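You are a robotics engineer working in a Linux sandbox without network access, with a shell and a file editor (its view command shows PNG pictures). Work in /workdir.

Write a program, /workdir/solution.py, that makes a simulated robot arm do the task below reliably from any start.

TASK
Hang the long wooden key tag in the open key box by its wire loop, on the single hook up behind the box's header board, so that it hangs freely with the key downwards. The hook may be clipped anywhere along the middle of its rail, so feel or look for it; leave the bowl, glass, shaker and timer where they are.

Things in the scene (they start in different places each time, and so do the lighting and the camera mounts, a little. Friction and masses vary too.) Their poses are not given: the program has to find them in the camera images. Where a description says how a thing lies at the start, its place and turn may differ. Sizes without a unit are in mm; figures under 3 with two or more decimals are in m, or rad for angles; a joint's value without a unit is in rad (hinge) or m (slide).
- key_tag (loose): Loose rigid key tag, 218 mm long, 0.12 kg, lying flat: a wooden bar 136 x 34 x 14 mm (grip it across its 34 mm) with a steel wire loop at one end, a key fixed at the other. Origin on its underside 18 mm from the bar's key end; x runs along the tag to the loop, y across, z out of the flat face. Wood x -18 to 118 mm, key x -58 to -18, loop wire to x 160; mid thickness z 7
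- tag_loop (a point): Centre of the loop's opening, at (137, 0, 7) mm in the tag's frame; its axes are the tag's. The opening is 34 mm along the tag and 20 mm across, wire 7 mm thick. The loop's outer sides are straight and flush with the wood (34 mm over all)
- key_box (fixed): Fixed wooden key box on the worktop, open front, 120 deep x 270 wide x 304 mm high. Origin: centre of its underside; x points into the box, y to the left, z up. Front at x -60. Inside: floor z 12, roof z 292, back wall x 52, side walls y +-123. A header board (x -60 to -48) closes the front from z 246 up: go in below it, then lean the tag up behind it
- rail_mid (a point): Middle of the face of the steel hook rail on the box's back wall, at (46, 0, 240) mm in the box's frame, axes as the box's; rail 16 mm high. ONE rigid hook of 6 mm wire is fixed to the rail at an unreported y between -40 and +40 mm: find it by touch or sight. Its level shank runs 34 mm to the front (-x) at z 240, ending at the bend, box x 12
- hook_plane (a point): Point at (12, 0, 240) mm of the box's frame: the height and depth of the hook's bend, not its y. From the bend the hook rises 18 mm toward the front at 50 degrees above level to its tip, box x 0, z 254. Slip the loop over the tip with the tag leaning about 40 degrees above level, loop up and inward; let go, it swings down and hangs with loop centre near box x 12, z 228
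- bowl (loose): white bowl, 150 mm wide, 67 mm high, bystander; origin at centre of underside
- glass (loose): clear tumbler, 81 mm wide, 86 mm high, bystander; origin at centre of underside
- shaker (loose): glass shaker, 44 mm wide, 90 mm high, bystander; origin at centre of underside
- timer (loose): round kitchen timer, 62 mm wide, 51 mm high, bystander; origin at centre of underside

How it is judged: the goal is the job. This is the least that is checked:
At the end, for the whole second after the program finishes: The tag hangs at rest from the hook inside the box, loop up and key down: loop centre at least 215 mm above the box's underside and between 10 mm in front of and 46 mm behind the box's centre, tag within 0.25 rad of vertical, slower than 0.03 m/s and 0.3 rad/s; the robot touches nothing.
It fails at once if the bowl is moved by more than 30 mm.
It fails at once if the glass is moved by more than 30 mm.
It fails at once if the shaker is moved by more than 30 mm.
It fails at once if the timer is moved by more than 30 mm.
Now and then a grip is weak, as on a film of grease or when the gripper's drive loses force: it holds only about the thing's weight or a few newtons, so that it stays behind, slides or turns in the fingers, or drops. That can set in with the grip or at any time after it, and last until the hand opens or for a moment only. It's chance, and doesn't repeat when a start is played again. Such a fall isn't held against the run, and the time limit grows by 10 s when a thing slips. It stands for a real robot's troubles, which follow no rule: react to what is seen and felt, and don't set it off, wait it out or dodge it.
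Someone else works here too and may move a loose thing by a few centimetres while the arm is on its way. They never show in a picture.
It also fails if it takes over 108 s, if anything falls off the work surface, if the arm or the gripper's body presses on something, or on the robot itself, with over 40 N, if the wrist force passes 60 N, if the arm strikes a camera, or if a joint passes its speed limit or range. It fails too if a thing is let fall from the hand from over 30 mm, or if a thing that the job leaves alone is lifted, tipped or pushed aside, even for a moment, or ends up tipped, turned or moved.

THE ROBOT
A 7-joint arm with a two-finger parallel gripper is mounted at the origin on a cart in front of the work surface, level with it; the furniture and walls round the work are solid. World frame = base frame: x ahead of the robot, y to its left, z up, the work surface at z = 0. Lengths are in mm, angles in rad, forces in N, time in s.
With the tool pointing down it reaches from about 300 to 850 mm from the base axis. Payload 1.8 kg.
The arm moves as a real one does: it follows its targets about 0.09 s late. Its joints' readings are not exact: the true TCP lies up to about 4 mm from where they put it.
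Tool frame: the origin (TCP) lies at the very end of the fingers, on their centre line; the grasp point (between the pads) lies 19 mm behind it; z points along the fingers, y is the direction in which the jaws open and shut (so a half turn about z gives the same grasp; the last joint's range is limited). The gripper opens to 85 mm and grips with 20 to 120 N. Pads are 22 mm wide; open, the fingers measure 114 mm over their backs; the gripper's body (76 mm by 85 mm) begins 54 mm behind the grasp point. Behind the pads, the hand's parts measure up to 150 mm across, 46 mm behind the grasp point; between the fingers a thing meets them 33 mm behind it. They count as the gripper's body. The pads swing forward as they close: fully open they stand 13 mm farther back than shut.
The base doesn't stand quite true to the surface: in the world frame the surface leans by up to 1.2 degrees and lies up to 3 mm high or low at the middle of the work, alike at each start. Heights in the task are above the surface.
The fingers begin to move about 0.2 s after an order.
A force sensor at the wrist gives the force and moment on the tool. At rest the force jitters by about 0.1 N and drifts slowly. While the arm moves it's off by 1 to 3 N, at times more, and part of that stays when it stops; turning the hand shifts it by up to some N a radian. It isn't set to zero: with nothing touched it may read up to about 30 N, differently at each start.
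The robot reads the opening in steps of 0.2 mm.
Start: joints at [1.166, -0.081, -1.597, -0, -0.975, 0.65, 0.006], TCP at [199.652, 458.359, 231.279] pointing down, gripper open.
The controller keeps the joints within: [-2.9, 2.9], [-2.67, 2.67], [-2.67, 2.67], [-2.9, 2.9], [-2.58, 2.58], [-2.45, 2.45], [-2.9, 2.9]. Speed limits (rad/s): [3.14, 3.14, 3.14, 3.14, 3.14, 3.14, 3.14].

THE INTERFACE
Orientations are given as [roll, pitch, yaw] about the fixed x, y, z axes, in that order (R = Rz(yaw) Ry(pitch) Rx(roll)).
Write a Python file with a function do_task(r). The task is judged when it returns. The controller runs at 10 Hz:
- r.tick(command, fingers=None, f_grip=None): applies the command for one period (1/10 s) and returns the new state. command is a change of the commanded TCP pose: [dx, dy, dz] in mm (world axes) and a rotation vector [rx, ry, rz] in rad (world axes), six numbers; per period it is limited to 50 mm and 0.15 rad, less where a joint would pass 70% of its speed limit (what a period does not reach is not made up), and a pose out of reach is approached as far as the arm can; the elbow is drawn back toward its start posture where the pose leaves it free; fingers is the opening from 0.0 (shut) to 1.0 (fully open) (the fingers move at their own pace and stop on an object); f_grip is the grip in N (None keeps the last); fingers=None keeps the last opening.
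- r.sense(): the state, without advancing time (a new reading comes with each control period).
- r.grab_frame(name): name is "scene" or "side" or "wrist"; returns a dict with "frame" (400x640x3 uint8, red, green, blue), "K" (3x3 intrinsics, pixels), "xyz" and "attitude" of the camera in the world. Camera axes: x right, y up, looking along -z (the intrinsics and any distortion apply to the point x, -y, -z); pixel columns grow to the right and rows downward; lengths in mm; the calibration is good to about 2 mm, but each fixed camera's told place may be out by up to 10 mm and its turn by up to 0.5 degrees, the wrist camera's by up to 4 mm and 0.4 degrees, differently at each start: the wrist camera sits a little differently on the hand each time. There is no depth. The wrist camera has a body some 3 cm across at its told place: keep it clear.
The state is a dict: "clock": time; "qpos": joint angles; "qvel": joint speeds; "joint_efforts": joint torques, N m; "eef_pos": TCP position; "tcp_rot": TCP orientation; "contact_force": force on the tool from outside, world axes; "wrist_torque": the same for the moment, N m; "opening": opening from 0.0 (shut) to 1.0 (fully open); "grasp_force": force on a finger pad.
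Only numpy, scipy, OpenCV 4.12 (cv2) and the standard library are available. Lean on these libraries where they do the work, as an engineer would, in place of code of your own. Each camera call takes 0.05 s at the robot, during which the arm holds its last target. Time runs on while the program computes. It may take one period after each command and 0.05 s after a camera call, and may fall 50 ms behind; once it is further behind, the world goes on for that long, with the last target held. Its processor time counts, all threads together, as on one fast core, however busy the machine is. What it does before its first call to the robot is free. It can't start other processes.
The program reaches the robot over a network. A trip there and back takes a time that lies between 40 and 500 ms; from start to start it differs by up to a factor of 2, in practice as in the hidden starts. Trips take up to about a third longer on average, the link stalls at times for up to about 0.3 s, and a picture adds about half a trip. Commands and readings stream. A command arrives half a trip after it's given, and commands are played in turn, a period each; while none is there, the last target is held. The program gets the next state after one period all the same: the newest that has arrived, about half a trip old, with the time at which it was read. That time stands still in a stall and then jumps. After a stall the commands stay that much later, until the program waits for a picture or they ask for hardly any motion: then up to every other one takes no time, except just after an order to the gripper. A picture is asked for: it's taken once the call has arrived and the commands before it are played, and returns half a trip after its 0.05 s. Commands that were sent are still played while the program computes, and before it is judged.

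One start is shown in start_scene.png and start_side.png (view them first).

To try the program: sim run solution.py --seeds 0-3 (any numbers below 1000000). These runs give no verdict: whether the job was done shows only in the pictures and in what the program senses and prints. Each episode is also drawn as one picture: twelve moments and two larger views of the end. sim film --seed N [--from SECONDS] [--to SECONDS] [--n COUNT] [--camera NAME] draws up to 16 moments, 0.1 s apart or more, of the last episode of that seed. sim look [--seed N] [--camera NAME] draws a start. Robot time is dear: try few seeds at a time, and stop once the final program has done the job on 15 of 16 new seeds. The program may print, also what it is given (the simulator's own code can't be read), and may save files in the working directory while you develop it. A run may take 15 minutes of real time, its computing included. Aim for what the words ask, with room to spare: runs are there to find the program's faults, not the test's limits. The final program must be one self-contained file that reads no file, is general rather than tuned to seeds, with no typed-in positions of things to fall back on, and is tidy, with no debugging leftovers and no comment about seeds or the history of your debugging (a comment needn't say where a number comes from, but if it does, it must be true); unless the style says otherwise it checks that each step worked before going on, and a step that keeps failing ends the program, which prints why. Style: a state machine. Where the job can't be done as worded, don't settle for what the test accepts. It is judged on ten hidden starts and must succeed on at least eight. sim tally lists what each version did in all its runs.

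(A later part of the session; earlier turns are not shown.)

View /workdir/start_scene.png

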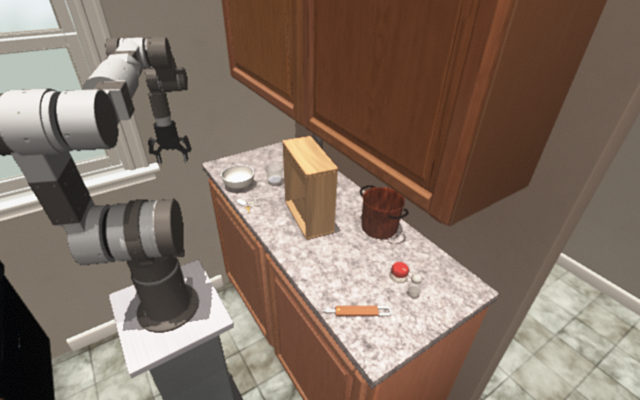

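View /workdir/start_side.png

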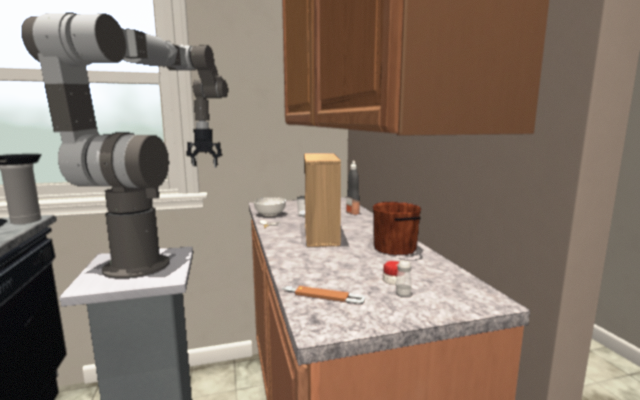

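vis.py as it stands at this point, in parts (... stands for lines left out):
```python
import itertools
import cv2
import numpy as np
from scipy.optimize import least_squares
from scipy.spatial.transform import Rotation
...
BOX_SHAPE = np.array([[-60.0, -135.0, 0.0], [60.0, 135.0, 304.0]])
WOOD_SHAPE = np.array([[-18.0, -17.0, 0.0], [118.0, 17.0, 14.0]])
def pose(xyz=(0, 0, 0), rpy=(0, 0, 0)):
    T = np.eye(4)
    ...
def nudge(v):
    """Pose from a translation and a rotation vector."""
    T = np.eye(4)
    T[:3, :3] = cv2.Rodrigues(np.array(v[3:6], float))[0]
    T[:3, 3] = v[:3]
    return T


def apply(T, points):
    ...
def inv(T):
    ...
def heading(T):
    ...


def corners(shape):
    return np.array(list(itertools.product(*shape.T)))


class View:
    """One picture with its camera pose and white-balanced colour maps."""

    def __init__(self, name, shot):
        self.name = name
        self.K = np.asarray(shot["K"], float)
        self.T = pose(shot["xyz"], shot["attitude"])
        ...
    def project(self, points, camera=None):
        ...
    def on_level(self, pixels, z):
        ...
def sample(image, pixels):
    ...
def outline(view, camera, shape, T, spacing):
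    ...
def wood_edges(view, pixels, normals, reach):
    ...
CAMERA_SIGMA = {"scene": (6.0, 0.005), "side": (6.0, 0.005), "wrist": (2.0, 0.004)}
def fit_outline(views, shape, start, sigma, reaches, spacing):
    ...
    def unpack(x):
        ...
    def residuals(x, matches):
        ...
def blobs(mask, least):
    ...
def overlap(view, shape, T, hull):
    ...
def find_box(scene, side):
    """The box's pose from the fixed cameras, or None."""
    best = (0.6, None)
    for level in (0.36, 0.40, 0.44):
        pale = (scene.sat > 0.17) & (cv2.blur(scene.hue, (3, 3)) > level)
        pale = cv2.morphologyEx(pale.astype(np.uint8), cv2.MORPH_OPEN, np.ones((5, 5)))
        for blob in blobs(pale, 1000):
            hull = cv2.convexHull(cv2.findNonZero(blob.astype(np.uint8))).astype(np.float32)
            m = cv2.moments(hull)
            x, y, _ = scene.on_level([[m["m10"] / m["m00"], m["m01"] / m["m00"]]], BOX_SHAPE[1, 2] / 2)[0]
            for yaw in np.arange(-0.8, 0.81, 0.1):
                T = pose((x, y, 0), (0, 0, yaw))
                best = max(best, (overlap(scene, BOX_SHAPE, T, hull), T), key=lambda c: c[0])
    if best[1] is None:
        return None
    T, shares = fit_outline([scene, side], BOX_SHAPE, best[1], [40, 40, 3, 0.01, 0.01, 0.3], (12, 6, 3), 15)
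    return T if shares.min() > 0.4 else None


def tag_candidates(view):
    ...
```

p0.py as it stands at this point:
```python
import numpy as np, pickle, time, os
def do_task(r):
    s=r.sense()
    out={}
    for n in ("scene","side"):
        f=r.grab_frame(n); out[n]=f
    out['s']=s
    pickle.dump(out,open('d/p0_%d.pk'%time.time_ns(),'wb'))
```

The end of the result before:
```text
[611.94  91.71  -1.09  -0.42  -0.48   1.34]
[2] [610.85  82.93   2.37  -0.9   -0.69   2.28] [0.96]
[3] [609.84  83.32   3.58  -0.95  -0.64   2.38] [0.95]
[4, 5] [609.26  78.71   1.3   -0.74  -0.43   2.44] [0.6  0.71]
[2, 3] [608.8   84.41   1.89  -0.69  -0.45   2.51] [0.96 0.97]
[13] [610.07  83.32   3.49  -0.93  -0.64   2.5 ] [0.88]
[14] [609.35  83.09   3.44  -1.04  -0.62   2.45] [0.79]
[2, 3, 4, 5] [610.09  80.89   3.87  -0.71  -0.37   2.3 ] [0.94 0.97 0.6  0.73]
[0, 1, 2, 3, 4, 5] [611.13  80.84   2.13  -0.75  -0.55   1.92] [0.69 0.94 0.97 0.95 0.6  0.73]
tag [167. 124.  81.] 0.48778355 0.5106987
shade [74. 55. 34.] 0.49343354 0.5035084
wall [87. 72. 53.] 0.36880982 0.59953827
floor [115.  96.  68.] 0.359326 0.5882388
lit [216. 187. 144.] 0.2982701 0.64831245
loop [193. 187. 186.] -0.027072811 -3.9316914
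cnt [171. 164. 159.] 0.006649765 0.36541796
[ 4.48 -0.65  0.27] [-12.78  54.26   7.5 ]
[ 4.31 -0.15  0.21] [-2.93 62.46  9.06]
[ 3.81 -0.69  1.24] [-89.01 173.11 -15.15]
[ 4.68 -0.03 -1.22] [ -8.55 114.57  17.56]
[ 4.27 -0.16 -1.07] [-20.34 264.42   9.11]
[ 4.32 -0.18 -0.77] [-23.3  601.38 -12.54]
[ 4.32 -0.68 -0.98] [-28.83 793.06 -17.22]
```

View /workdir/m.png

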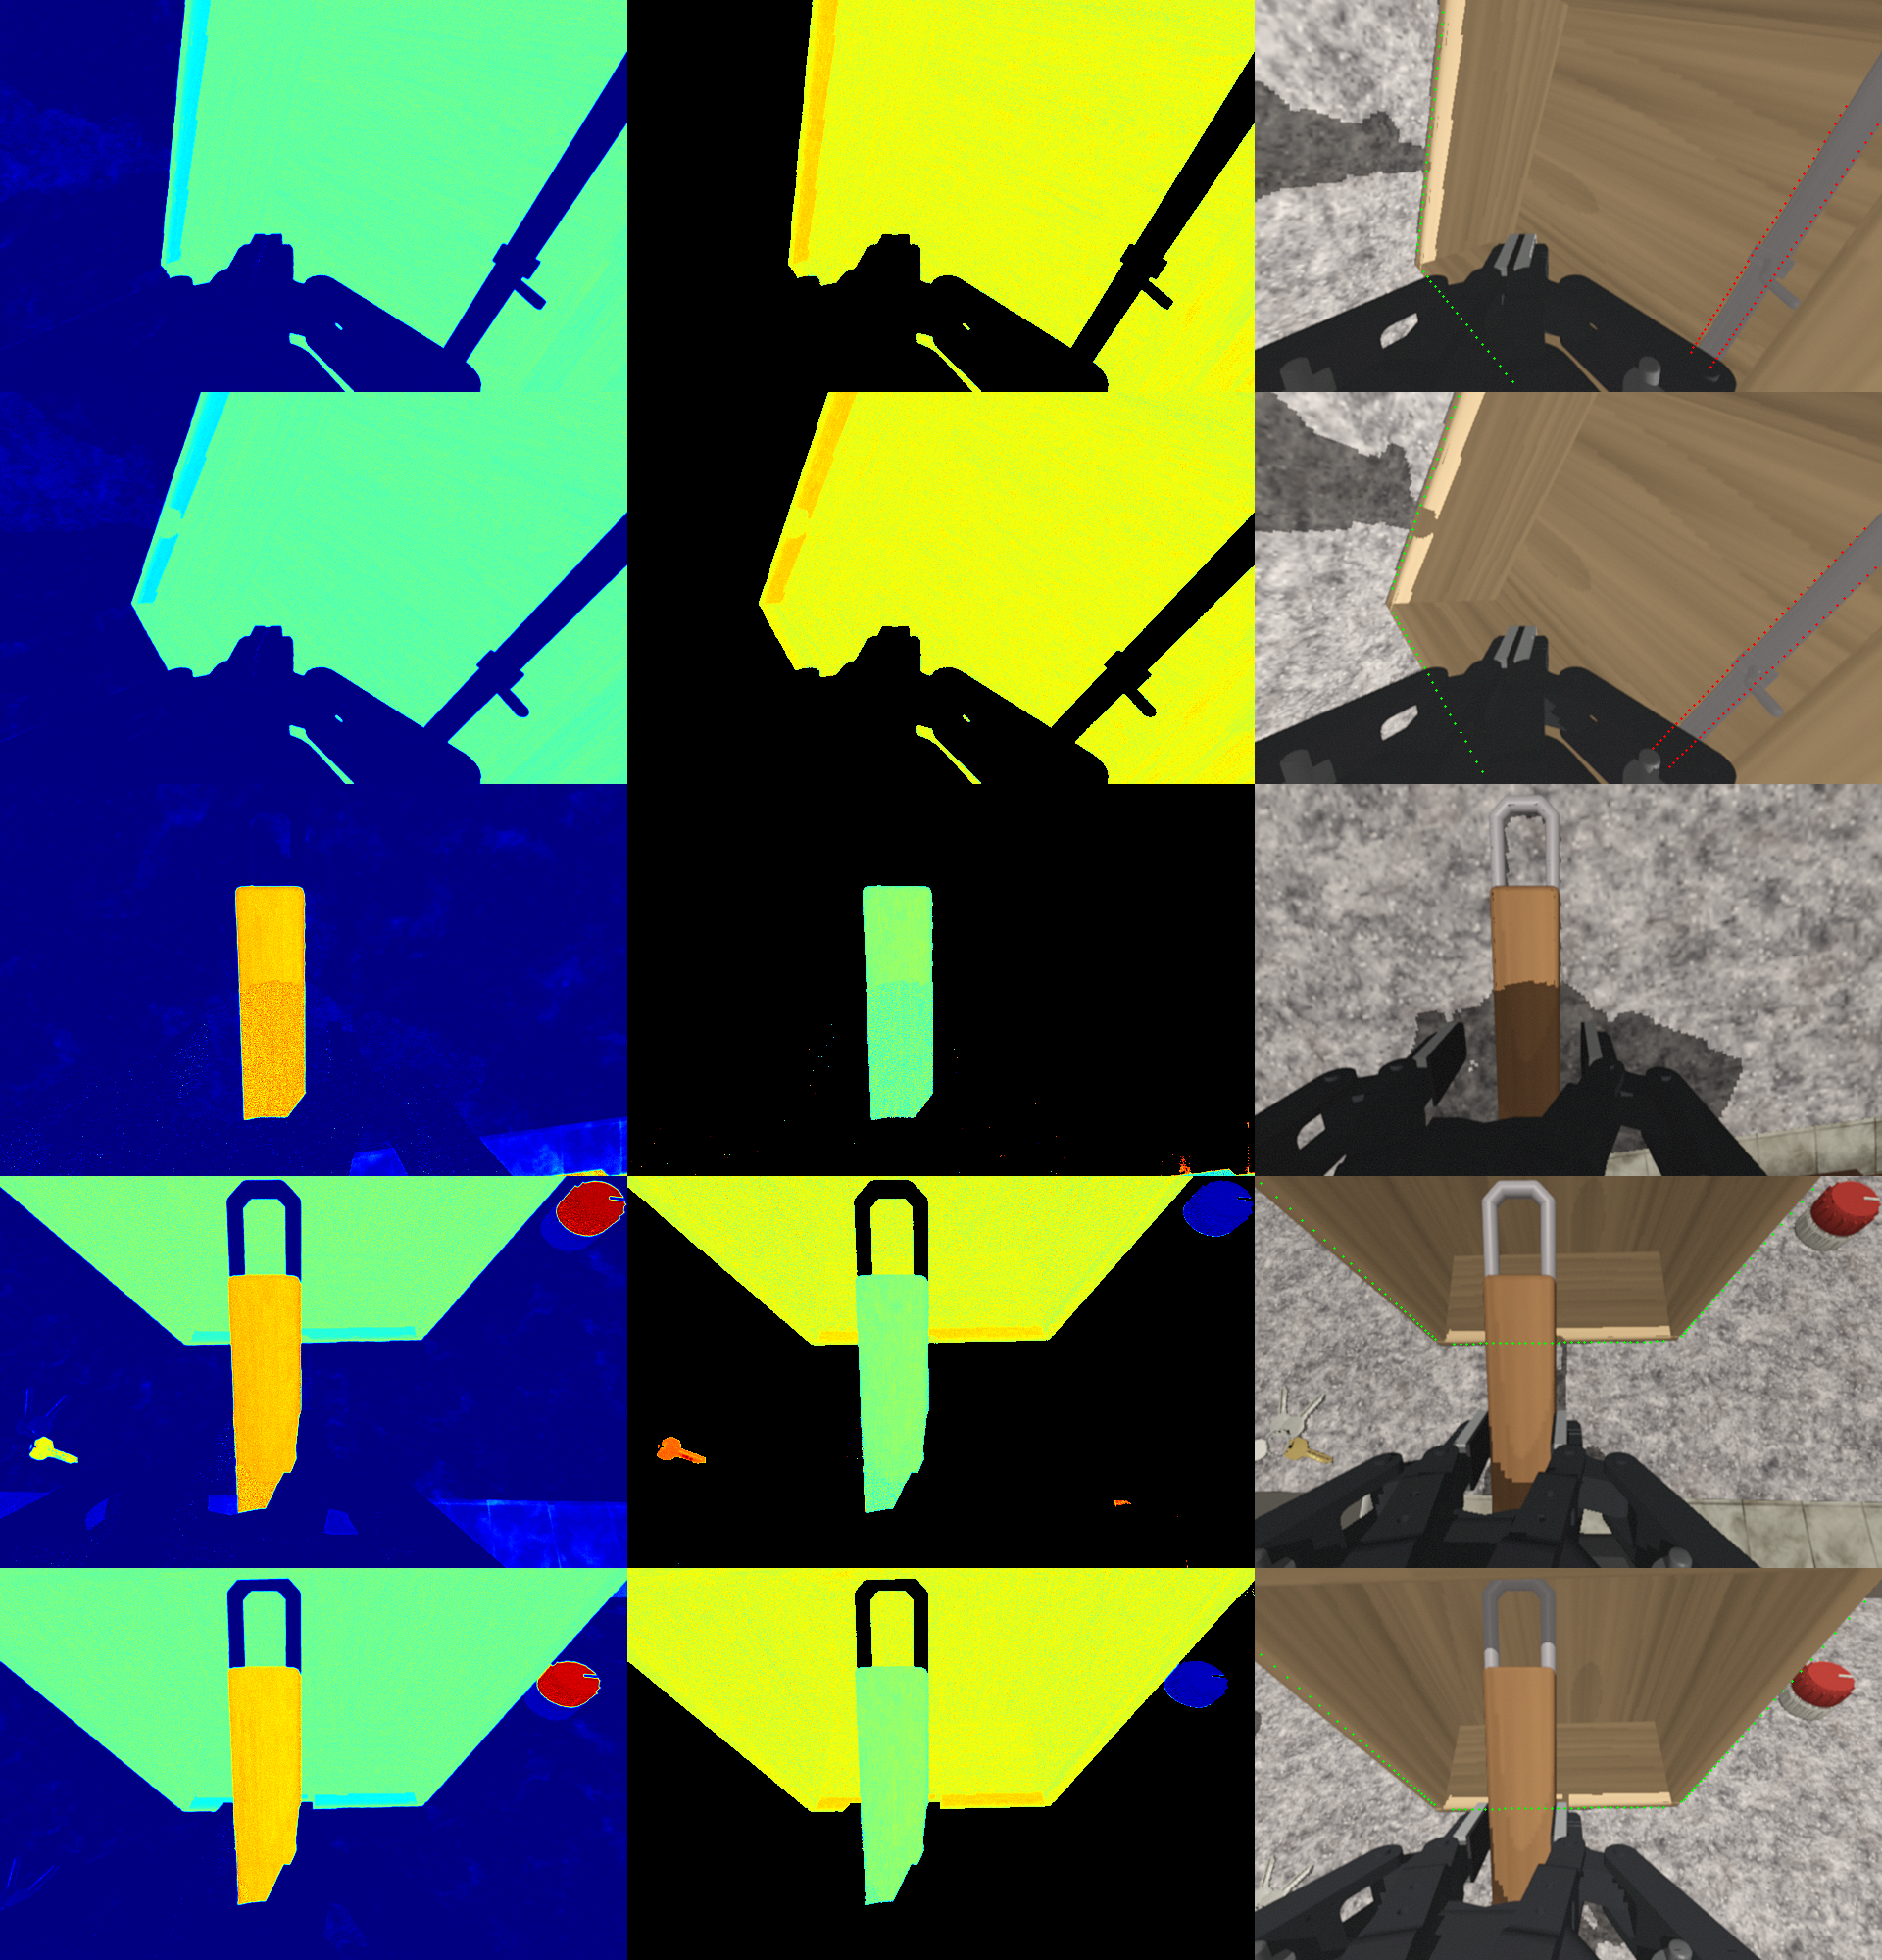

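```bash
cd /workdir; cat > solution.py <<'E'
"""Hang the wooden key tag by its loop on the hook inside the key box.

A state machine finds the box and the tag, looks under the header board for the
hook, picks the tag up, aims the loop by a picture that shows both loop and box,
threads it, pulls to feel that it has caught, lets go and watches it settle.

Poses are 4x4 matrices; lengths are in mm, forces in N.
"""
import itertools
from collections import Counter

import cv2
import numpy as np
from scipy.optimize import least_squares
from scipy.spatial.transform import Rotation

cv2.setNumThreads(1)

# Shapes as (low corner, high corner), each in its thing's own frame.
BOX = np.array([[-60.0, -135, 0], [60, 135, 304]])
RAIL = np.array([[46.0, -70, 232], [52, 70, 248]])
BOARDS = np.array([[[-60.0, -135, 0], [60, -123, 304]], [[-60, 123, 0], [60, 135, 304]],
                   [[52, -135, 0], [60, 135, 304]], [[-60, -135, 246], [60, 135, 304]]])
WOOD = np.array([[-18.0, -17, 0], [118, 17, 14]])
LOOP_WIRES = np.array([[[120, -13.5, 7], [150, -13.5, 7]], [[120, 13.5, 7], [150, 13.5, 7]],
                       [[156.5, -7, 7], [156.5, 7, 7]]])
LOOP_CENTRE = (137, 0, 7)
HOOK_BEND = np.array([12.0, 0, 240])
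HOOK_RISE = np.array([-np.cos(np.radians(50)), 0, np.sin(np.radians(50))])
HOOK_LENGTH = 18
# Spheres (x, y, z, radius) that cover the hand, its camera and the wrist.
HAND_SPHERES = np.array([[0, 36, -15, 14], [0, -36, -15, 14], [0, 53, -65, 22], [0, -53, -65, 22],
                         [0, 0, -110, 45], [0, 0, -160, 45], [0, 0, -210, 45], [0, 0, -260, 50],
                         [0, 0, -330, 80], [70, 23, -143, 22]])

# Expected error of a camera's told place (mm) and turn (rad).
CAMERA_SIGMA = {"scene": (6.0, 0.005), "side": (6.0, 0.005), "wrist": (2.0, 0.004)}
# Grips as (place along the tag, tilt of the hand in degrees), best first. The arm folds
# too tightly in front of the box to hang the tag with a tilt above MAX_HANGING_TILT.
GRIPS = [(48, 5), (30, 5), (30, 12), (10, 12), (40, 22), (10, 22), (20, 32), (0, 40)]
MAX_HANGING_TILT = 14
OPEN, GRIP_FORCE, LIGHT_GRIP_FORCE = 0.68, 70, 20
LEAN = 48  # degrees above level; leaves the widest gap between header and hook that the arm can use
TIME_LIMIT = 108
MAX_VISITS = 6


class Failure(Exception):
    """The job cannot go on."""


class TagLost(Exception):
    """The fingers have shut on nothing."""


# ---------------------------------------------------------------- geometry

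def pose(xyz=(0, 0, 0), rpy=(0, 0, 0)):
    T = np.eye(4)
    T[:3, :3] = Rotation.from_euler("xyz", rpy).as_matrix()
    T[:3, 3] = xyz
    return T


def nudge(v):
    """Pose from a translation and a rotation vector."""
    T = np.eye(4)
    T[:3, :3] = cv2.Rodrigues(np.array(v[3:6], float))[0]
    T[:3, 3] = v[:3]
    return T


def hand(xyz, pitch=0, yaw=0, roll=0):
    """Tool pose, pitched forward from straight down and rolled about the fingers, in degrees."""
    pitch, yaw, roll = np.radians([pitch, yaw, roll])
    return pose(xyz, (np.pi, -pitch, yaw)) @ pose(rpy=(0, 0, roll))


def tag_with_loop_at(xyz, lean):
    return pose(xyz, (0, -np.radians(lean), 0)) @ pose(np.negative(LOOP_CENTRE))


def apply(T, points):
    return np.asarray(points, float) @ T[:3, :3].T + T[:3, 3]


def inv(T):
    return np.linalg.inv(T)


def unit(v):
    return v / (np.linalg.norm(v, axis=-1, keepdims=True) + 1e-9)


def heading(T):
    return np.arctan2(T[1, 0], T[0, 0])


def difference(a, b):
    """Translation and rotation vector, in world axes, that lead from pose a to pose b."""
    return np.r_[b[:3, 3] - a[:3, 3], Rotation.from_matrix(b[:3, :3] @ a[:3, :3].T).as_rotvec()]


def between(a, b, share):
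    step = difference(a, b) * share
    T = nudge(step) @ a
    T[:3, 3] = a[:3, 3] + step[:3]
    return T


def corners(shape):
    return np.array(list(itertools.product(*shape.T)))


def clearance(box, tool):
    """Gap between the hand and the box's boards."""
    centres = apply(inv(box) @ tool, HAND_SPHERES[:, :3])[:, None]
    gaps = np.linalg.norm(centres - np.clip(centres, BOARDS[:, 0], BOARDS[:, 1]), axis=2)
    return np.min(gaps - HAND_SPHERES[:, 3:])


# ---------------------------------------------------------------- outlines
# An outline is an array of rows: point, tangent, outward direction, sign of the
# saturation step (+1 for wood, which is more colourful than what lies behind it, -1 for steel).

def rod_side(a, b, radius, towards, eye, spacing, sign):
    count = max(4, int(np.linalg.norm(b - a) / spacing))
    axis = np.linspace(a, b, count + 2)[1:-1]
    out = unit(np.cross(b - a, axis - eye))
    out *= np.sign(out @ towards)[:, None]
    return np.c_[axis + radius * out, np.tile(unit(b - a), (count, 1)), out, np.full(count, sign)]


def cuboid_outline(shape, rounding, eye, spacing, sign):
    core = shape + [[rounding], [-rounding]]
    facing = np.array([eye < core[0], eye > core[1]])
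    rows = []
    for axis, i, j in itertools.product(range(3), (0, 1), (0, 1)):
        a, b = (axis + 1) % 3, (axis + 2) % 3
        if facing[i, a] != facing[j, b]:
            ends, towards = core.copy(), np.zeros(3)
            ends[:, a], ends[:, b] = core[i, a], core[j, b]
            towards[a], towards[b] = 2 * i - 1, 2 * j - 1
            rows.append(rod_side(*ends, rounding, towards, eye, spacing, sign))
    return np.vstack(rows)


def box_outline(eye):
    rows = cuboid_outline(BOX, 1.5, eye, 8, 1)
    sees_rail = eye[2] < RAIL[0, 2]
    return np.vstack([rows, cuboid_outline(RAIL, 0, eye, 6, -1)]) if sees_rail else rows


def wood_outline(eye):
    return cuboid_outline(WOOD, 2.5, eye, 3, 1)


def loop_outline(eye):
    return np.vstack([rod_side(a, b, 3.5, side * np.cross(b - a, [0, 0, 1]), eye, 3, -1)
                      for a, b in LOOP_WIRES for side in (-1, 1)])


def tag_outline(eye):
    return np.vstack([wood_outline(eye), loop_outline(eye)])


# ---------------------------------------------------------------- vision

def sample(image, pixels):
    pixels = pixels.astype(np.float32)
    return cv2.remap(image, pixels[..., 0], pixels[..., 1], cv2.INTER_LINEAR,
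                     borderMode=cv2.BORDER_CONSTANT, borderValue=np.nan)


class View:
    """One picture with its camera pose and white-balanced colour maps."""

    def __init__(self, name, shot, correction=np.eye(4)):
        self.name = name
        self.K = np.asarray(shot["K"], float)
        self.T = pose(shot["xyz"], shot["attitude"]) @ correction
        rgb = np.asarray(shot["frame"]).astype(np.float32) + 4
        clipped = rgb[..., 0] > 255
        some = rgb[::4, ::4].reshape(-1, 3)
        top, low = some.max(1), some.min(1)
        grey = some[(top < 1.35 * low) & (top < 250) & (low > 60)]
        if len(grey) > 200:
            rgb /= np.median(grey / grey[:, 1:2], axis=0)
        red, green, blue = cv2.split(rgb)
        self.light = np.where(clipped, np.maximum(red, green), red)
        self.chroma = self.light - blue
        self.sat = self.chroma / np.maximum(self.light, 30)
        self.hue = (green - blue) / np.maximum(self.chroma, 1)

    def project(self, points, camera=None):
        camera = self.T if camera is None else camera
        p = (points - camera[:3, 3]) @ camera[:3, :3]
        return p[..., :2] / np.maximum(-p[..., 2:], 1e-3) * [self.K[0, 0], -self.K[1, 1]] + self.K[:2, 2]

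    def on_level(self, pixels, z):
        """World points at height z that are seen at these pixels."""
        xy = (np.asarray(pixels, float) - self.K[:2, 2]) / np.diag(self.K)[:2]
        rays = np.c_[xy[:, 0], -xy[:, 1], -np.ones(len(xy))] @ self.T[:3, :3].T
        return self.T[:3, 3] + rays * ((z - self.T[2, 3]) / rays[:, 2:])

    def patch(self, image, T, xs, ys, z):
        """Resample a colour map on a grid of the plane z of frame T; rows follow xs."""
        grid = np.stack(np.broadcast_arrays(np.asarray(xs)[:, None], np.asarray(ys)[None], z), -1)
        return sample(image, self.project(apply(T, grid)))

    def match(self, outline, T, reach, camera=None):
        """Look within `reach` pixels of an outline at pose T for steps in saturation.

        Returns the outline points in view, the pixels found for them (nan if none),
        the outline's normals in the picture and the offsets along them."""
        camera = self.T if camera is None else camera
        rows = outline(apply(inv(T), camera[:3, 3]))
        pixels = self.project(apply(T, rows[:, :3]), camera)
        seen = np.all((pixels > 3) & (pixels < np.subtract(self.sat.shape[::-1], 4)), axis=1)
        rows, pixels = rows[seen], pixels[seen]
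        if not len(rows):
            return rows[:, :3], pixels, pixels, np.zeros(0)
        tangents, outward = (self.project(apply(T, rows[:, :3] + rows[:, i:i + 3]), camera) - pixels
                             for i in (3, 6))
        normals = unit(tangents[:, ::-1] * [1, -1])
        normals *= (np.sign(np.sum(normals * outward, axis=1)) * rows[:, 9])[:, None]

        steps = np.arange(-reach - 3, reach + 3.1, 0.5)
        lines = pixels[:, None] + steps[None, :, None] * normals[:, None]
        chroma, light = sample(self.chroma, lines), sample(self.light, lines)
        sat = chroma / light
        inner, here, after, outer = np.s_[:, :-11], np.s_[:, 5:-6], np.s_[:, 6:-5], np.s_[:, 11:]
        half = (chroma[inner] + chroma[outer]) / (light[inner] + light[outer])
        not_finger = light[outer] > 42
        found = ((sat[inner] > 0.17) & (sat[inner] - sat[outer] > 0.08) & not_finger
                 & (sat[here] >= half) & (sat[after] < half))
        offsets = steps[5:-6] + 0.5 * (sat[here] - half) / np.maximum(sat[here] - sat[after], 1e-6)
        offsets = np.where(found, offsets, np.inf)
        nearest = offsets[np.arange(len(rows)), np.abs(offsets).argmin(axis=1)]
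        nearest[np.isinf(nearest)] = np.nan
        return rows[:, :3], pixels + nearest[:, None] * normals, normals, nearest

    def agreement(self, outline, T):
        """Share of the outline in view that lies on a step in saturation."""
        offsets = self.match(outline, T, 2)[3]
        return np.sum(np.abs(offsets) < 1.5) / max(len(offsets), 20)


def fit(views, outline, start, sigma, reaches, calibrate=False):
    """Fit a pose to an outline; sigma is the error of `start` along and about its own axes.

    With `calibrate` the cameras' mounting errors are fitted too and taken out of the views."""
    names = sorted({view.name for view in views}) if calibrate else []
    scale = np.concatenate([sigma] + [np.repeat(CAMERA_SIGMA[name], 3) for name in names])

    def unpack(x):
        own, *mounts = (nudge(v) for v in (x * scale).reshape(-1, 6))
        return start @ own, [v.T @ mounts[names.index(v.name)] if calibrate else v.T for v in views]

    def residuals(x, matches, soft):
        T, cameras = unpack(x)
        e = np.concatenate([np.sum((view.project(apply(T, points), camera) - found) * normals, axis=1)
                            for view, camera, (points, found, normals, _) in zip(views, cameras, matches)])
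        e = e[np.isfinite(e)]
        return np.r_[np.sign(e) * soft * np.sqrt(np.log1p((e / soft) ** 2)), x]

    x = np.zeros(len(scale))
    for reach in reaches:
        T, cameras = unpack(x)
        matches = [view.match(outline, T, reach, camera) for view, camera in zip(views, cameras)]
        x = least_squares(residuals, x, args=(matches, max(reach / 4, 0.7)), xtol=1e-3, max_nfev=12).x
    T, cameras = unpack(x)
    for view, camera in zip(views, cameras):
        view.T = camera
    return T


def blobs(mask, least):
    """Pixel lists of the mask's connected parts of at least this area."""
    count, labels, stats, _ = cv2.connectedComponentsWithStats(mask.astype(np.uint8))
    return [cv2.findNonZero(np.uint8(labels == i))[:, 0]
            for i in range(1, count) if stats[i, cv2.CC_STAT_AREA] >= least]


def find_box(scene, side):
    """The box's pose from the fixed cameras, or None."""
    best, start = 0.6, None
    for least_hue in (0.36, 0.40, 0.44):
        pale = np.uint8((scene.sat > 0.17) & (cv2.blur(scene.hue, (3, 3)) > least_hue))
        for blob in blobs(cv2.morphologyEx(pale, cv2.MORPH_OPEN, np.ones((5, 5))), 1000):
            hull = cv2.convexHull(blob).astype(np.float32)
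            m = cv2.moments(hull)
            x, y, _ = scene.on_level([[m["m10"] / m["m00"], m["m01"] / m["m00"]]], BOX[1, 2] / 2)[0]
            for yaw in np.arange(-0.8, 0.81, 0.1):
                T = pose((x, y, 0), (0, 0, yaw))
                own = cv2.convexHull(scene.project(apply(T, corners(BOX))).astype(np.float32))
                common = cv2.intersectConvexConvex(own, hull)[0]
                overlap = common / (cv2.contourArea(own) + m["m00"] - common)
                if overlap > best:
                    best, start = overlap, T
    if start is None:
        return None
    T = fit([scene, side], box_outline, start, [40, 40, 3, 0.01, 0.01, 0.3], (12, 6, 3), calibrate=True)
    return T if min(view.agreement(box_outline, T) for view in (scene, side)) > 0.4 else None


def find_hook(view, box):
    """The hook's y in the box: a grey strip of the wire's width above the rail, or None."""
    ys = np.arange(-56, 56.1, 0.25)
    riser = box @ pose(HOOK_BEND, (0, np.radians(50 - 180), 0))
    along = np.arange(9.0, 15)
    sat = view.patch(view.sat, riser, along, ys, 0).mean(axis=0)
    light = view.patch(view.light, riser, along, ys, 0).mean(axis=0)
    wood = sat > 0.18
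    grey = (sat <= 0.18) & (light > 42)
    strips = []
    for low in np.flatnonzero(wood[:-1] & grey[1:]):
        high = low + 1 + np.argmin(grey[low + 1:])
        if wood[high] and 3.5 < ys[high] - ys[low] < 9.5:
            strips.append((ys[low] + ys[high]) / 2)
    return strips[0] if len(strips) == 1 else None


def reverse(tag):
    return tag @ pose((WOOD[:, 0].sum(), 0, 0), (0, 0, np.pi))


def loop_evidence(view, tag):
    """How much the picture looks like two straight wires where this pose puts the loop."""
    xs, ys = np.arange(122.0, 147), np.arange(11.5, 15.6)
    total = 0.0
    for side in (-1, 1):
        light = np.log(view.patch(view.light, tag, xs, side * ys, 7))
        sat = view.patch(view.sat, tag, xs, side * ys, 7)
        smooth = np.abs(light[3:] - light[:-3]) < 0.03
        total += np.mean(smooth & (np.abs(sat[3:]) < 0.1) & (light[3:] > np.log(42))) / 2
    return total


def find_tag(view, level, box_sat):
    """The pose of the tag lying on the surface, or None. Only a close view tells its ends apart."""
    best, found = 0.5, None
    for least_sat in (0.25, box_sat + 0.06):
        for blob in blobs((cv2.blur(view.sat, (3, 3)) > least_sat) & (view.hue > 0.2), 60):
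            points = view.on_level(blob[::len(blob) // 2000 + 1], level + 10)
            centre, size, angle = cv2.minAreaRect(points[:, :2].astype(np.float32))
            if 80 < max(size) < 175 and 20 < min(size) < 70:
                yaw = np.radians(angle + 90 * (size[1] > size[0]))
                start = pose((*centre, level), (0, 0, yaw)) @ pose((-WOOD[:, 0].mean(), 0, 0))
                tag = fit([view], wood_outline, start, [15, 8, 3, 0.015, 0.025, 0.1], (12, 4, 2))
                agreement = view.agreement(wood_outline, tag)
                if agreement > best:
                    best, found = agreement, tag
        if found is not None:
            break
    if found is None:
        return None
    if view.name == "wrist":
        return max(found, reverse(found), key=lambda T: loop_evidence(view, T))
    return max(found, reverse(found), key=lambda T: T[:2, 0] @ T[:2, 3])


# ---------------------------------------------------------------- arm

class Arm:
    """Smooth, force-guarded moves over a link with delay."""

    def __init__(self, robot):
        self.robot = robot
        self.state = robot.sense()
        self.target = self.tool
        self.mount_correction = np.eye(4)
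        self.holding = False
        self.push = np.zeros(3)

    @property
    def tool(self):
        return pose(self.state["eef_pos"], self.state["tcp_rot"])

    @property
    def force(self):
        return np.asarray(self.state["contact_force"], float)

    @property
    def clock(self):
        return self.state["clock"]

    def tick(self, command=(0.0,) * 6, **gripper):
        self.state = self.robot.tick([float(c) for c in command], **gripper)
        if self.holding and self.state["opening"] < 0.04:
            self.holding = False
            raise TagLost

    def wait(self, periods):
        for _ in range(periods):
            self.tick()

    def flush(self):
        """Wait until all commands are played: a picture is only taken after them."""
        self.wait(3)
        shot = self.robot.grab_frame("wrist")
        self.state = self.robot.sense()
        return shot

    def look(self):
        """Come to rest in free space, take the reading as the target and return the wrist view."""
        shot = self.flush()
        self.target = self.tool
        return View("wrist", shot, self.mount_correction)

    def fixed_view(self, name):
        return View(name, self.robot.grab_frame(name))

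    def fingers(self, opening, force=None):
        """Order the fingers and wait until they stand still."""
        self.tick(fingers=opening, f_grip=force)
        self.flush()
        for _ in range(20):
            before, then = self.state["opening"], self.clock
            self.wait(2)
            if self.clock > then and abs(self.state["opening"] - before) < 0.005:
                break

    def move(self, *waypoints, speed=250, turn=0.9, limit=15):
        """Follow the waypoints. Stop and return False at a lasting force over `limit` (see `push`)."""
        poses = [self.target, *waypoints]
        steps = [difference(a, b) for a, b in zip(poses, poses[1:])]
        ends = np.cumsum([0] + [max(np.linalg.norm(s[:3]) / speed, np.linalg.norm(s[3:]) / turn, 1e-3)
                                for s in steps]) * 10
        ramp = 1 + int(min(speed / 50, ends[-1] / 2))
        pace = np.convolve(np.ones(int(np.ceil(ends[-1]))), np.ones(ramp))
        unloaded = self.force
        for progress in np.interp(np.cumsum(pace) / pace.sum() * ends[-1], ends, range(len(ends))):
            leg = min(int(progress), len(steps) - 1)
            goal = between(poses[leg], poses[leg + 1], progress - leg)
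            command, self.target, then = difference(self.target, goal), goal, self.clock
            self.tick(command)
            if speed < 30 and self.clock == then:  # a stalled link hides contact
                self.tick()
            if np.linalg.norm(self.force - unloaded) > limit and self.pressing(unloaded, limit):
                return False
        return speed >= 30 or not self.pressing(unloaded, limit)

    def pressing(self, unloaded, limit):
        self.flush()
        self.push = self.force - unloaded
        return np.linalg.norm(self.push) > limit

    def yield_to(self, goal):
        """Leave a contact; the force falls on the way, so it is not guarded."""
        self.move(goal, speed=40, limit=np.inf)

    def go(self, *waypoints, **options):
        """A move through free space, where any contact ends the job."""
        if not self.move(*waypoints, **options):
            self.yield_to(pose(unit(self.push) * 10) @ self.tool)
            raise Failure(f"the hand met something unexpected ({np.linalg.norm(self.push):.0f} N)")


# ---------------------------------------------------------------- the job

class Job:
    """Each state is a method that checks its own result and returns the next state."""

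    def __init__(self, robot):
        self.arm = Arm(robot)
        self.box = None      # pose of the box
        self.box_sat = 1.0   # saturation of its wood
        self.level = 0.0     # height of the surface
        self.hook_y = None   # the hook's place along the rail
        self.tag = None      # pose of the lying tag
        self.spot = None     # where it first lay: a free place to put it down
        self.grip = None     # tool pose in the tag's frame
        self.tilt = None     # tilt of that grip
        self.misses = 0      # threading attempts that failed
        self.note = ""       # why the last step went wrong

    def run(self):
        state, visits = self.survey, Counter()
        while state:
            name = state.__name__
            visits[name] += 1
            if visits[name] > MAX_VISITS:
                raise Failure(f"'{name}' keeps failing: {self.note}")
            print(f"{self.arm.clock:5.1f} s  {name}")
            try:
                state = state()
            except TagLost:
                state = self.setback("the tag slipped out of the fingers", self.after_loss)

    def setback(self, note, state):
        self.note = note
        print(f"         {note}")
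        return state

    # ---- poses

    def in_box(self, xyz, **angles):
        return self.box @ hand(xyz, **angles)

    def hook(self):
        """The box's frame, shifted sideways to the hook."""
        return self.box @ pose((0, self.hook_y, 0))

    def loop_at(self, xyz, lean):
        """Tool pose that puts the loop's centre here in the hook's frame; retries try to either side."""
        aside = (0, 0, 6, -6)[self.misses % 4]
        return self.hook() @ tag_with_loop_at(np.add(xyz, (0, aside, 0)), lean) @ self.grip

    def loop_on_riser(self, height):
        """Tool pose with the loop round the line of the hook's rising end, this far up from the bend."""
        return self.loop_at(HOOK_BEND + height * HOOK_RISE, LEAN) @ inv(self.grip) @ pose((-3, 0, 0)) @ self.grip

    def aiming_pose(self):
        return self.loop_at((-82, 0, 190), 25)

    def way_in(self):
        """Below the header, up behind it, and in front of the hook's tip."""
        return [self.loop_at((-42, 0, 218), 35), self.loop_at((-29, 0, 245), 46),
                self.loop_on_riser(HOOK_LENGTH + 15)]

    def plan_grip(self):
        """Choose the best grip that keeps the hand off the box; return a pose to look from, or None."""
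        flat = pose(self.tag[:3, 3], (0, 0, heading(self.tag)))
        flat[2, 3] = self.level
        if unit(flat[:2, 3]) @ flat[:2, 0] < np.cos(np.radians(145)):
            raise Failure("the tag's loop points at the robot, beyond the wrist's range")
        for place, tilt in GRIPS:
            tool = flat @ hand((place, 0, 0), pitch=tilt)
            above = flat @ hand((place - 30, 0, 0), pitch=tilt + 6) @ pose((0, 0, -100))
            if min(clearance(self.box, between(tool, above, s)) for s in np.linspace(0, 1, 5)) > 8:
                self.grip, self.tilt = inv(self.tag) @ tool, tilt
                return above
        raise Failure("the tag lies where the hand cannot reach it")

    def held_tag(self, view, outline):
        """Fit the tag in the hand, where it can only slide and turn between the pads."""
        pads = pose(self.grip[:3, 3])
        start = self.arm.tool @ inv(self.grip) @ pads

        def about_pads(eye):
            rows = outline(apply(pads, eye))
            rows[:, :3] -= pads[:3, 3]
            return rows

        tag = fit([view], about_pads, start, [8, 2, 2, 0.01, 0.06, 0.01], (24, 10, 4, 2)) @ inv(pads)
        grip = inv(tag) @ self.arm.tool
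        tilt = np.degrees(np.arcsin(grip[0, 2]))
        sound = (view.agreement(wood_outline, tag) > 0.4 and self.arm.state["opening"] > 0.33
                 and 10 < grip[0, 3] < 62 and -4 < tilt < MAX_HANGING_TILT + 4 and grip[2, 3] < 10)
        return (tag, grip) if sound else (None, None)

    # ---- states

    def survey(self):
        scene, side = self.arm.fixed_view("scene"), self.arm.fixed_view("side")
        self.box = find_box(scene, side)
        if self.box is None:
            return self.setback("the box was not found", self.survey)
        self.tag = find_tag(scene, self.level, self.box_sat)
        return self.inspect_box

    def inspect_box(self):
        """Measure the box, the wrist camera's mounting and the hook from close by."""
        arm = self.arm
        arm.tick(fingers=0.0)
        arm.go(self.in_box((-190, 0, 270), pitch=30), speed=300)
        front = arm.look()
        self.box = fit([front], box_outline, self.box, [10, 10, 3, 0.015, 0.015, 0.03], (24, 8, 3))
        if front.agreement(box_outline, self.box) < 0.5:
            return self.setback("the box is not where it was seen", self.survey)

        # The hand cannot come level here; rolled over, its camera still sees up under the header.
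        arm.go(self.in_box((-140, -20, 170), pitch=38, roll=-50),
               self.in_box((-72, -42, 140), pitch=52, yaw=-8, roll=-114), turn=1.1)
        low = [arm.look()]
        arm.go(self.in_box((-66, -60, 150), pitch=52, yaw=-10, roll=-126))
        low.append(arm.look())
        arm.go(self.in_box((-140, -60, 170), pitch=38, roll=-60),
               self.in_box((-185, -120, 180), pitch=22), turn=1.1)

        told = front.T
        self.box = fit([front] + low, box_outline, self.box, [5, 5, 3, 0.01, 0.01, 0.02], (16, 6, 2),
                       calibrate=True)
        arm.mount_correction = arm.mount_correction @ inv(told) @ front.T
        self.level = self.box[2, 3]
        self.box_sat = float(np.nanmedian(front.patch(front.sat, self.box, range(-40, 40), range(-99, 99), 12)))
        near = fit(low, box_outline, self.box, [1.5, 1.5, 1.5, 0.003, 0.003, 0.003], (4, 2))
        sightings = [y for y in (find_hook(view, near) for view in low) if y is not None]
        if not sightings or np.ptp(sightings) > 3:
            return self.setback("the hook was not seen clearly", self.inspect_box)
        self.hook_y = np.mean(sightings)
        return self.search if self.tag is None else self.approach

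    def search(self):
        """Look for the tag over the surface in front of the box, then in the whole scene."""
        arm = self.arm
        arm.tick(fingers=1.0)
        for place, pitch in (((-200, -40, 230), 22), ((-230, -140, 230), 8)):
            arm.go(self.in_box(place, pitch=pitch))
            self.tag = find_tag(arm.look(), self.level, self.box_sat)
            if self.tag is not None:
                return self.approach
        self.tag = find_tag(arm.fixed_view("scene"), self.level, self.box_sat)
        if self.tag is None:
            return self.setback("the tag is not to be seen", self.search)
        return self.approach

    def approach(self):
        """Look at the tag from above, then again from just over it in case it was moved."""
        arm = self.arm
        arm.tick(fingers=OPEN)
        arm.go(self.plan_grip())
        expected, self.tag = self.tag, find_tag(arm.look(), self.level, self.box_sat)
        if self.tag is None:
            return self.setback("the tag is not where it was seen", self.search)
        self.plan_grip()
        if self.tag[:3, 0] @ expected[:3, 0] < 0.8:
            return self.setback("the tag lies another way round", self.approach)

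        arm.go(self.tag @ self.grip @ pose((0, 0, -45)), self.tag @ self.grip @ pose((0, 0, -22)), speed=150)
        view = arm.look()
        closer = fit([view], wood_outline, self.tag, [3, 3, 2, 0.005, 0.01, 0.02], (10, 4, 2))
        if view.agreement(wood_outline, closer) < 0.45 or np.linalg.norm(difference(self.tag, closer)[:3]) > 8:
            return self.setback("the tag has been moved", self.approach)
        self.tag = closer
        return self.grasp

    def grasp(self):
        """Feel for the surface on both sides of the tag, back off for the pads' swing and close."""
        arm = self.arm
        tool = self.tag @ self.grip
        if not arm.move(pose((0, 0, 3)) @ tool, speed=25, limit=5):
            arm.yield_to(tool @ pose((0, 0, -40)))
            return self.setback("a finger landed on something", self.approach)
        if arm.move(pose((0, 0, -12)) @ tool, speed=5, limit=3):
            return self.setback("the surface was not felt", self.approach)
        arm.yield_to(pose((0, 0, 5.5)) @ arm.tool)
        arm.fingers(0.0, GRIP_FORCE)
        if not 0.33 < arm.state["opening"] < 0.45:
            arm.fingers(OPEN)
            return self.setback("the fingers did not close on the wood", self.approach)
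        self.grip = inv(self.tag) @ arm.tool
        self.grip[1, 3] = 0
        if self.spot is None:
            self.spot = self.tag
        arm.holding = True
        return self.lift

    def lift(self):
        arm = self.arm
        near_box = abs(apply(inv(self.box), arm.tool[:3, 3])[1]) < BOX[1, 1] + 40
        raised = pose((0, 0, 45)) @ arm.target
        if near_box:
            depth = apply(inv(self.box) @ self.tag, corners(WOOD) * [1.4, 1, 1])[:, 0].max() - BOX[0, 0]
            arm.go(raised, pose(-max(depth + 15, 0) * self.box[:3, 0]) @ raised, speed=120)
        else:
            arm.go(raised, speed=120)
        _, grip = self.held_tag(arm.look(), wood_outline)
        if grip is None:
            return self.setback("the tag is not held as it was gripped", self.put_down)
        self.grip = grip
        if self.tilt > MAX_HANGING_TILT:
            return self.setback("this grip only serves to fetch the tag", self.put_down)
        return self.carry

    def round_corner(self, side):
        """Tool poses that lead round a front corner of the box, keeping over the surface."""
        return [self.in_box((-175, side * y, 115), pitch=33, yaw=-side * 35) for y in (245, 185)]

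    def beside_box(self, T):
        """-1 or +1 if the pose is to the right or left of the box, 0 if in front of it."""
        y = apply(inv(self.box), T[:3, 3])[1]
        return np.sign(y) if abs(y) > BOX[1, 1] + 40 else 0

    def carry(self):
        side = self.beside_box(self.arm.tool)
        self.arm.go(*(self.round_corner(side) if side else []), self.aiming_pose(), speed=200, turn=0.7)
        return self.aim

    def aim(self):
        """Measure loop and box in one picture, so that the camera's and the arm's errors cancel."""
        view = self.arm.look()
        tag, grip = self.held_tag(view, tag_outline)
        if grip is None or view.agreement(loop_outline, tag) < 0.6:
            return self.setback("the tag has slipped too far in the fingers", self.put_down)
        box = fit([view], box_outline, self.box, [2, 2, 1.5, 0.003, 0.003, 0.005], (8, 3, 2))
        if view.agreement(box_outline, box) < 0.4:
            return self.setback("the box's edges were not seen", self.aim)
        self.box, self.grip = box, grip
        return self.thread

    def thread(self):
        """Lean the loop up behind the header and lower it over the hook's tip."""
        arm = self.arm
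        under, behind, in_front = self.way_in()
        if arm.move(under, speed=80, turn=0.4, limit=8):
            arm.look()
            if arm.move(behind, in_front, speed=25, turn=0.2, limit=5):
                arm.look()
                if arm.move(in_front, self.loop_on_riser(7), speed=15, limit=5):
                    return self.catch
                arm.yield_to(in_front)
            arm.yield_to(behind)
        return self.setback("the tag met something on the way to the hook", self.back_out)

    def catch(self):
        """Draw the tag back along its length: only a threaded loop resists."""
        arm = self.arm
        along = (arm.target @ inv(self.grip))[:3, 0]
        arm.move(pose(-6 * along) @ arm.target, speed=30)
        if arm.move(pose(-16 * along) @ arm.target, speed=6, limit=3.5) or arm.push @ along < 2.5:
            return self.setback("the loop did not catch on the hook", self.back_out)
        arm.yield_to(pose(along) @ arm.tool)
        return self.release

    def back_out(self):
        arm = self.arm
        under = self.way_in()[0]
        self.misses += 1
        if not arm.move(under, speed=15, turn=0.15, limit=6):
            along = (arm.tool @ inv(self.grip))[:3, 0]
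            arm.yield_to(pose(unit(arm.push)) @ arm.tool)
            if arm.push @ along > 0.6 * np.linalg.norm(arm.push):
                return self.setback("the loop holds on the hook after all", self.release)
            return self.setback("the tag catches on the way out", self.back_out)
        arm.go(self.aiming_pose(), speed=100, turn=0.5)
        return self.aim

    def release(self):
        self.arm.holding = False
        self.arm.fingers(OPEN)
        return self.verify

    def verify(self):
        """Draw back and watch until the tag hangs still."""
        arm = self.arm
        arm.go(self.hook() @ hand((-135, 0, 175), pitch=42), speed=120)
        hanging = self.hook() @ tag_with_loop_at(HOOK_BEND - (0, 0, 12), 90)
        key_ends, unseen = [], 0
        while unseen < 3:
            view = arm.look()
            tag = fit([view], wood_outline, hanging, [2, 6, 15, 0.15, 0.1, 0.04], (20, 8, 3))
            if view.agreement(wood_outline, tag) < 0.45:
                unseen += 1
                continue
            key_ends.append(view.project(apply(tag, (WOOD[0, 0], 0, 7))))
            if len(key_ends) >= 4 and np.ptp(key_ends[-4:], axis=0).max() < 1.0:
                print("The tag hangs at rest on the hook.")
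                return None
            if len(key_ends) >= 4 and TIME_LIMIT - 4 < arm.clock < TIME_LIMIT or len(key_ends) > 60:
                raise Failure("the tag hangs on the hook but was not seen to come to rest")
        return self.setback("the tag does not hang on the hook", self.search)

    def put_down(self):
        """Lay the tag back where it lay; a light grip lets it turn flat against the surface."""
        arm = self.arm
        down = self.spot @ hand((self.grip[0, 3], 0, 0), pitch=self.tilt)
        side = self.beside_box(down)
        if side and not self.beside_box(arm.tool):
            arm.go(*self.round_corner(side)[::-1], pose((0, 0, 95)) @ down, speed=200, turn=0.7)
        else:
            arm.go(pose((0, 0, max(arm.tool[2, 3] - down[2, 3], 30))) @ down)
        arm.tick(f_grip=LIGHT_GRIP_FORCE)
        for _ in range(4):
            if arm.move(pose((0, 0, 18)) @ down, speed=28, limit=10):
                arm.move(pose((0, 0, 2)) @ down, speed=10, limit=8)
                break
            down = pose(20 * unit(arm.push * [1, 1, 0])) @ down
            arm.yield_to(pose(20 * unit(arm.push * [1, 1, 0])) @ arm.tool)
        arm.holding = False
        arm.fingers(OPEN)
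        arm.yield_to(arm.tool @ pose((0, 0, -25)))
        self.tag = self.spot
        return self.approach

    def after_loss(self):
        """The tag may have stayed where it lay, dropped, or been left on the hook."""
        arm = self.arm
        arm.look()
        x, y, z = apply(inv(self.hook()), arm.tool[:3, 3])
        arm.tick(fingers=OPEN)
        if x > -125 and abs(y) < 20 and z > 120:
            return self.verify
        if np.linalg.norm(arm.tool[:2, 3] - (self.tag @ self.grip)[:2, 3]) < 50:
            return self.approach
        return self.search


def do_task(r):
    try:
        Job(r).run()
    except Failure as failure:
        print(f"Stopped: {failure}.")
E
cat > dbg.py <<'E'
# development wrapper: runs solution.py, saving frames and printing internals
import pickle,time,os
exec(open('/workdir/solution.py').read().replace('def do_task','def real_task'))
np.set_printoptions(precision=1,suppress=True,linewidth=170)
def show(T): return np.r_[T[:3,3],Rotation.from_matrix(T[:3,:3]).as_euler('xyz')*57.3]
class Spy:
    def __init__(s,r): s.r=r;s.fr=[];s.log=[];s.job=None;s.name='';s.n=0
    def sense(s): return s.r.sense()
    def tick(s,c,**k):
        s.n+=1;k=fault(s,k);st=s.r.tick(c,**k);s.log.append((s.name,st));return st
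    def grab_frame(s,n):
        f=s.r.grab_frame(n);s.fr.append((n,f,s.r.sense(),s.name));return f
def fault(s,k): return k
def do_task(r):
    s=Spy(r);j=Job(s);s.job=j;info=[]
    def wrap(n):
        f=getattr(j,n)
        def g():
            s.name=n;s.n=0;o=f()
            info.append((n,len(s.fr),{k:v for k,v in j.__dict__.items() if isinstance(v,(np.ndarray,float))},j.arm.mount_correction))
            if n=='inspect_box' and j.hook_y is not None: print('   box',show(j.box),'hook %.1f sat %.2f'%(j.hook_y,j.box_sat),'mount',show(j.arm.mount_correction))
            if n in('grasp','lift','aim'): print('   grip',show(j.grip),'push',j.arm.push,show(j.box) if n=='aim' else '')
            if n in('thread','catch'): print('   loop',show(inv(j.hook())@j.arm.tool@inv(j.grip)@pose(LOOP_CENTRE)),'push',j.arm.push)
            return o
        g.__name__=n;setattr(j,n,g)
    for n in 'survey inspect_box search approach grasp lift carry aim thread catch back_out release verify put_down after_loss'.split(): wrap(n)
    try: j.run()
    except Failure as e: print('Stopped',e)
    finally:
        q=np.array([t['qpos'] for _,t in s.log]);print('qmin',q.min(0).round(2).tolist(),'qmax',q.max(0).round(2).tolist())
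        n='d/r%03d.pk'%len([f for f in os.listdir('d') if f[0]=='r']);print(n)
        pickle.dump((s.log,s.fr,info),open(n,'wb'))
E
cat > t5.py <<'E'
from solution import *
import pickle,glob,time
np.set_printoptions(precision=2,suppress=True,linewidth=150)
def show(T): return None if T is None else np.r_[T[:3,3],Rotation.from_matrix(T[:3,:3]).as_euler('xyz')*57.3]
if __name__=='__main__':
  for f in sorted(glob.glob('d/p0_*')):
    o=pickle.load(open(f,'rb'));t=time.process_time()
    a,b=View('scene',o['scene']),View('side',o['side'])
    T=find_box(a,b);c=find_tag(a,0,1.)
    print(show(T),show(c),round(time.process_time()-t,2))
  log,fr=pickle.load(open('d/p2.pk','rb'))
  V=[View(n,f) for n,f,s in fr]
  B=find_box(V[0],V[1]);B=fit([V[2]], box_outline, B, [10, 10, 3, 0.015, 0.015, 0.03], (24, 8, 3));print(show(B),V[2].agreement(box_outline,B))
  told=V[2].T;t=time.process_time()
  B=fit([V[2],V[4],V[5]], box_outline, B, [5, 5, 3, 0.01, 0.01, 0.02], (16, 6, 2),calibrate=True);M=inv(told)@V[2].T;print(show(B),show(M),time.process_time()-t)
  N=fit(V[4:6], box_outline, B, [1.5, 1.5, 1.5, 0.003, 0.003, 0.003], (4, 2));print(show(N),[find_hook(v,N) for v in V[4:6]],[v.agreement(box_outline,N) for v in V[4:6]])
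  for v in V[6:]: v.T=v.T@M
  for i in (2,6,7,8):
    T=find_tag(V[i],B[2,3],.36);print(i,show(T))
    if T is not None: print(V[i].agreement(wood_outline,T),loop_evidence(V[i],T),loop_evidence(V[i],reverse(T)))
    if i==7: T7=T
  class A: pass
  j=Job.__new__(Job);j.arm=Arm.__new__(Arm);j.arm.state=fr[10][2];j.grip=inv(T7)@j.arm.tool;print(show(j.grip))
  for i in (10,11,12,13,14):
    j.arm.state=fr[i][2]
    for o in (wood_outline,tag_outline):
      tag,g=j.held_tag(V[i],o);print(i,show(g),V[i].agreement(wood_outline,tag),V[i].agreement(loop_outline,tag),apply(inv(g),LOOP_CENTRE))
  for i in (13,14): b=fit([V[i]], box_outline, B, [2, 2, 1.5, 0.003, 0.003, 0.005], (8, 3, 2));print(show(b),V[i].agreement(box_outline,b))
E
OMP_NUM_THREADS=1 python3 t5.py
```

```text
[625.31  87.18   1.59  -0.5   -0.02 -11.45] [ 466.97 -252.39   -1.42   -0.27    1.44    9.67] 0.46
[625.47 179.2    0.76  -0.85   0.15   9.69] [ 461.69 -254.24   -1.47   -0.31    1.36    7.05] 0.21
[612.74  99.87   1.62  -0.2   -0.46  -9.53] [ 443.3  -279.64    0.37   -0.15    0.72   -2.4 ] 0.23
[610.52  86.92  -0.84  -0.7   -0.6    1.42] [ 450.92 -227.35   -0.83   -0.57    0.6    -9.16] 0.24
[627.11 162.13   1.49  -0.46  -0.31  -5.14] [ 444.48 -311.71   -1.85   -0.36    1.41    3.01] 0.24
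[631.6  121.38   0.09  -0.14  -0.36  -9.76] [ 443.58 -214.88   -1.2    -0.21    1.23   13.77] 0.24
[626.21 105.44   1.77  -0.63  -0.48  -3.3 ] [ 457.45 -230.     -1.59   -0.5    -0.18  -25.31] 0.29
[621.88 180.52   0.78  -0.32  -0.49  -6.76] [ 496.65 -216.24    0.     -0.6     1.16  -11.6 ] 0.24
[627.76  95.92   1.91  -0.61  -0.03   6.02] [ 494.16 -324.79   -1.73   -0.25    1.41    5.96] 0.22
[621.12 179.41   0.1   -0.61  -0.27   6.02] [ 462.55 -312.47   -0.64   -0.46    0.76  -16.27] 0.22
[639.64  88.48   2.45  -0.54  -0.22  -8.16] [ 494.03 -290.08   -1.35   -0.15    1.     12.98] 0.21
[603.36 122.31   1.05  -0.55  -0.42 -10.84] [ 482.26 -220.81   -1.15   -0.39    0.11  -24.29] 0.2
[610.02  81.5    4.15  -1.01  -0.67   2.32] 0.9553571428571429
[609.12  79.7    3.55  -1.37  -0.61   2.25] [-0.69 -1.38 -1.91  0.04 -0.22 -0.05] 0.09411496800000041
[609.05  79.79   3.57  -1.42  -0.59   2.27] [np.float64(-5.625), np.float64(-5.75)] [np.float64(0.6915887850467289), np.float64(0.7428571428571429)]
2 [ 449.4  -240.81    0.76    0.33   -0.6   -10.54]
0.9910714285714286 0.9636363636363636 0.2772727272727272
6 [ 429.72 -213.76    1.17    0.38   -0.07  -10.13]
0.9732142857142857 0.8681818181818182 0.2
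7 [ 429.73 -213.16    2.38    0.13    0.55   -9.95]
0.9553571428571429 0.990909090909091 0.0
8 [ 430.6  -213.01    2.96   -0.07    0.21   -9.93]
0.7857142857142857 0.9818181818181818 0.0
[  44.17    1.08    4.65 -179.06   -7.78   -0.05]
10 [  43.22   -0.38    3.64 -179.01   -7.69   -0.04] 0.5803571428571429 0.0 [93.39 -0.29  9.23]
10 [  43.22   -0.38    3.64 -179.01   -7.69   -0.04] 0.5803571428571429 0.0 [93.39 -0.29  9.23]
11 [  42.53   -0.05    2.57 -178.96   -7.72   -0.05] 0.5892857142857143 0.0 [94.2   0.02  8.3 ]
11 [  42.53   -0.05    2.57 -178.96   -7.72   -0.05] 0.5892857142857143 0.0 [94.2   0.02  8.3 ]
12 [  43.04   -0.36    4.03 -179.     -7.73   -0.03] 0.5982142857142857 0.20833333333333334 [93.5  -0.24  9.7 ]
12 [  43.12   -0.32    3.93 -179.16   -7.02   -0.  ] 0.5982142857142857 0.20833333333333334 [93.55 -0.2   8.43]
13 [  42.78   -0.66    3.48 -178.97   -7.27    0.07] 0.6071428571428571 0.875 [93.91 -0.39  8.43]
13 [  42.89   -0.7     3.55 -179.32   -5.98    0.38] 0.6071428571428571 0.9791666666666666 [93.96  0.    6.38]
14 [  42.89   -0.07    4.1  -179.03   -6.73    0.14] 0.5803571428571429 0.9166666666666666 [93.8   0.3   8.14]
14 [  43.14   -0.04    3.85 -179.28   -6.24    0.32] 0.6071428571428571 0.8958333333333334 [93.65  0.57  7.06]
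[608.63  81.37   3.25  -1.33  -0.66   2.36] 0.8271604938271605
[608.45  81.22   3.08  -1.34  -0.66   2.32] 0.7640449438202247
```

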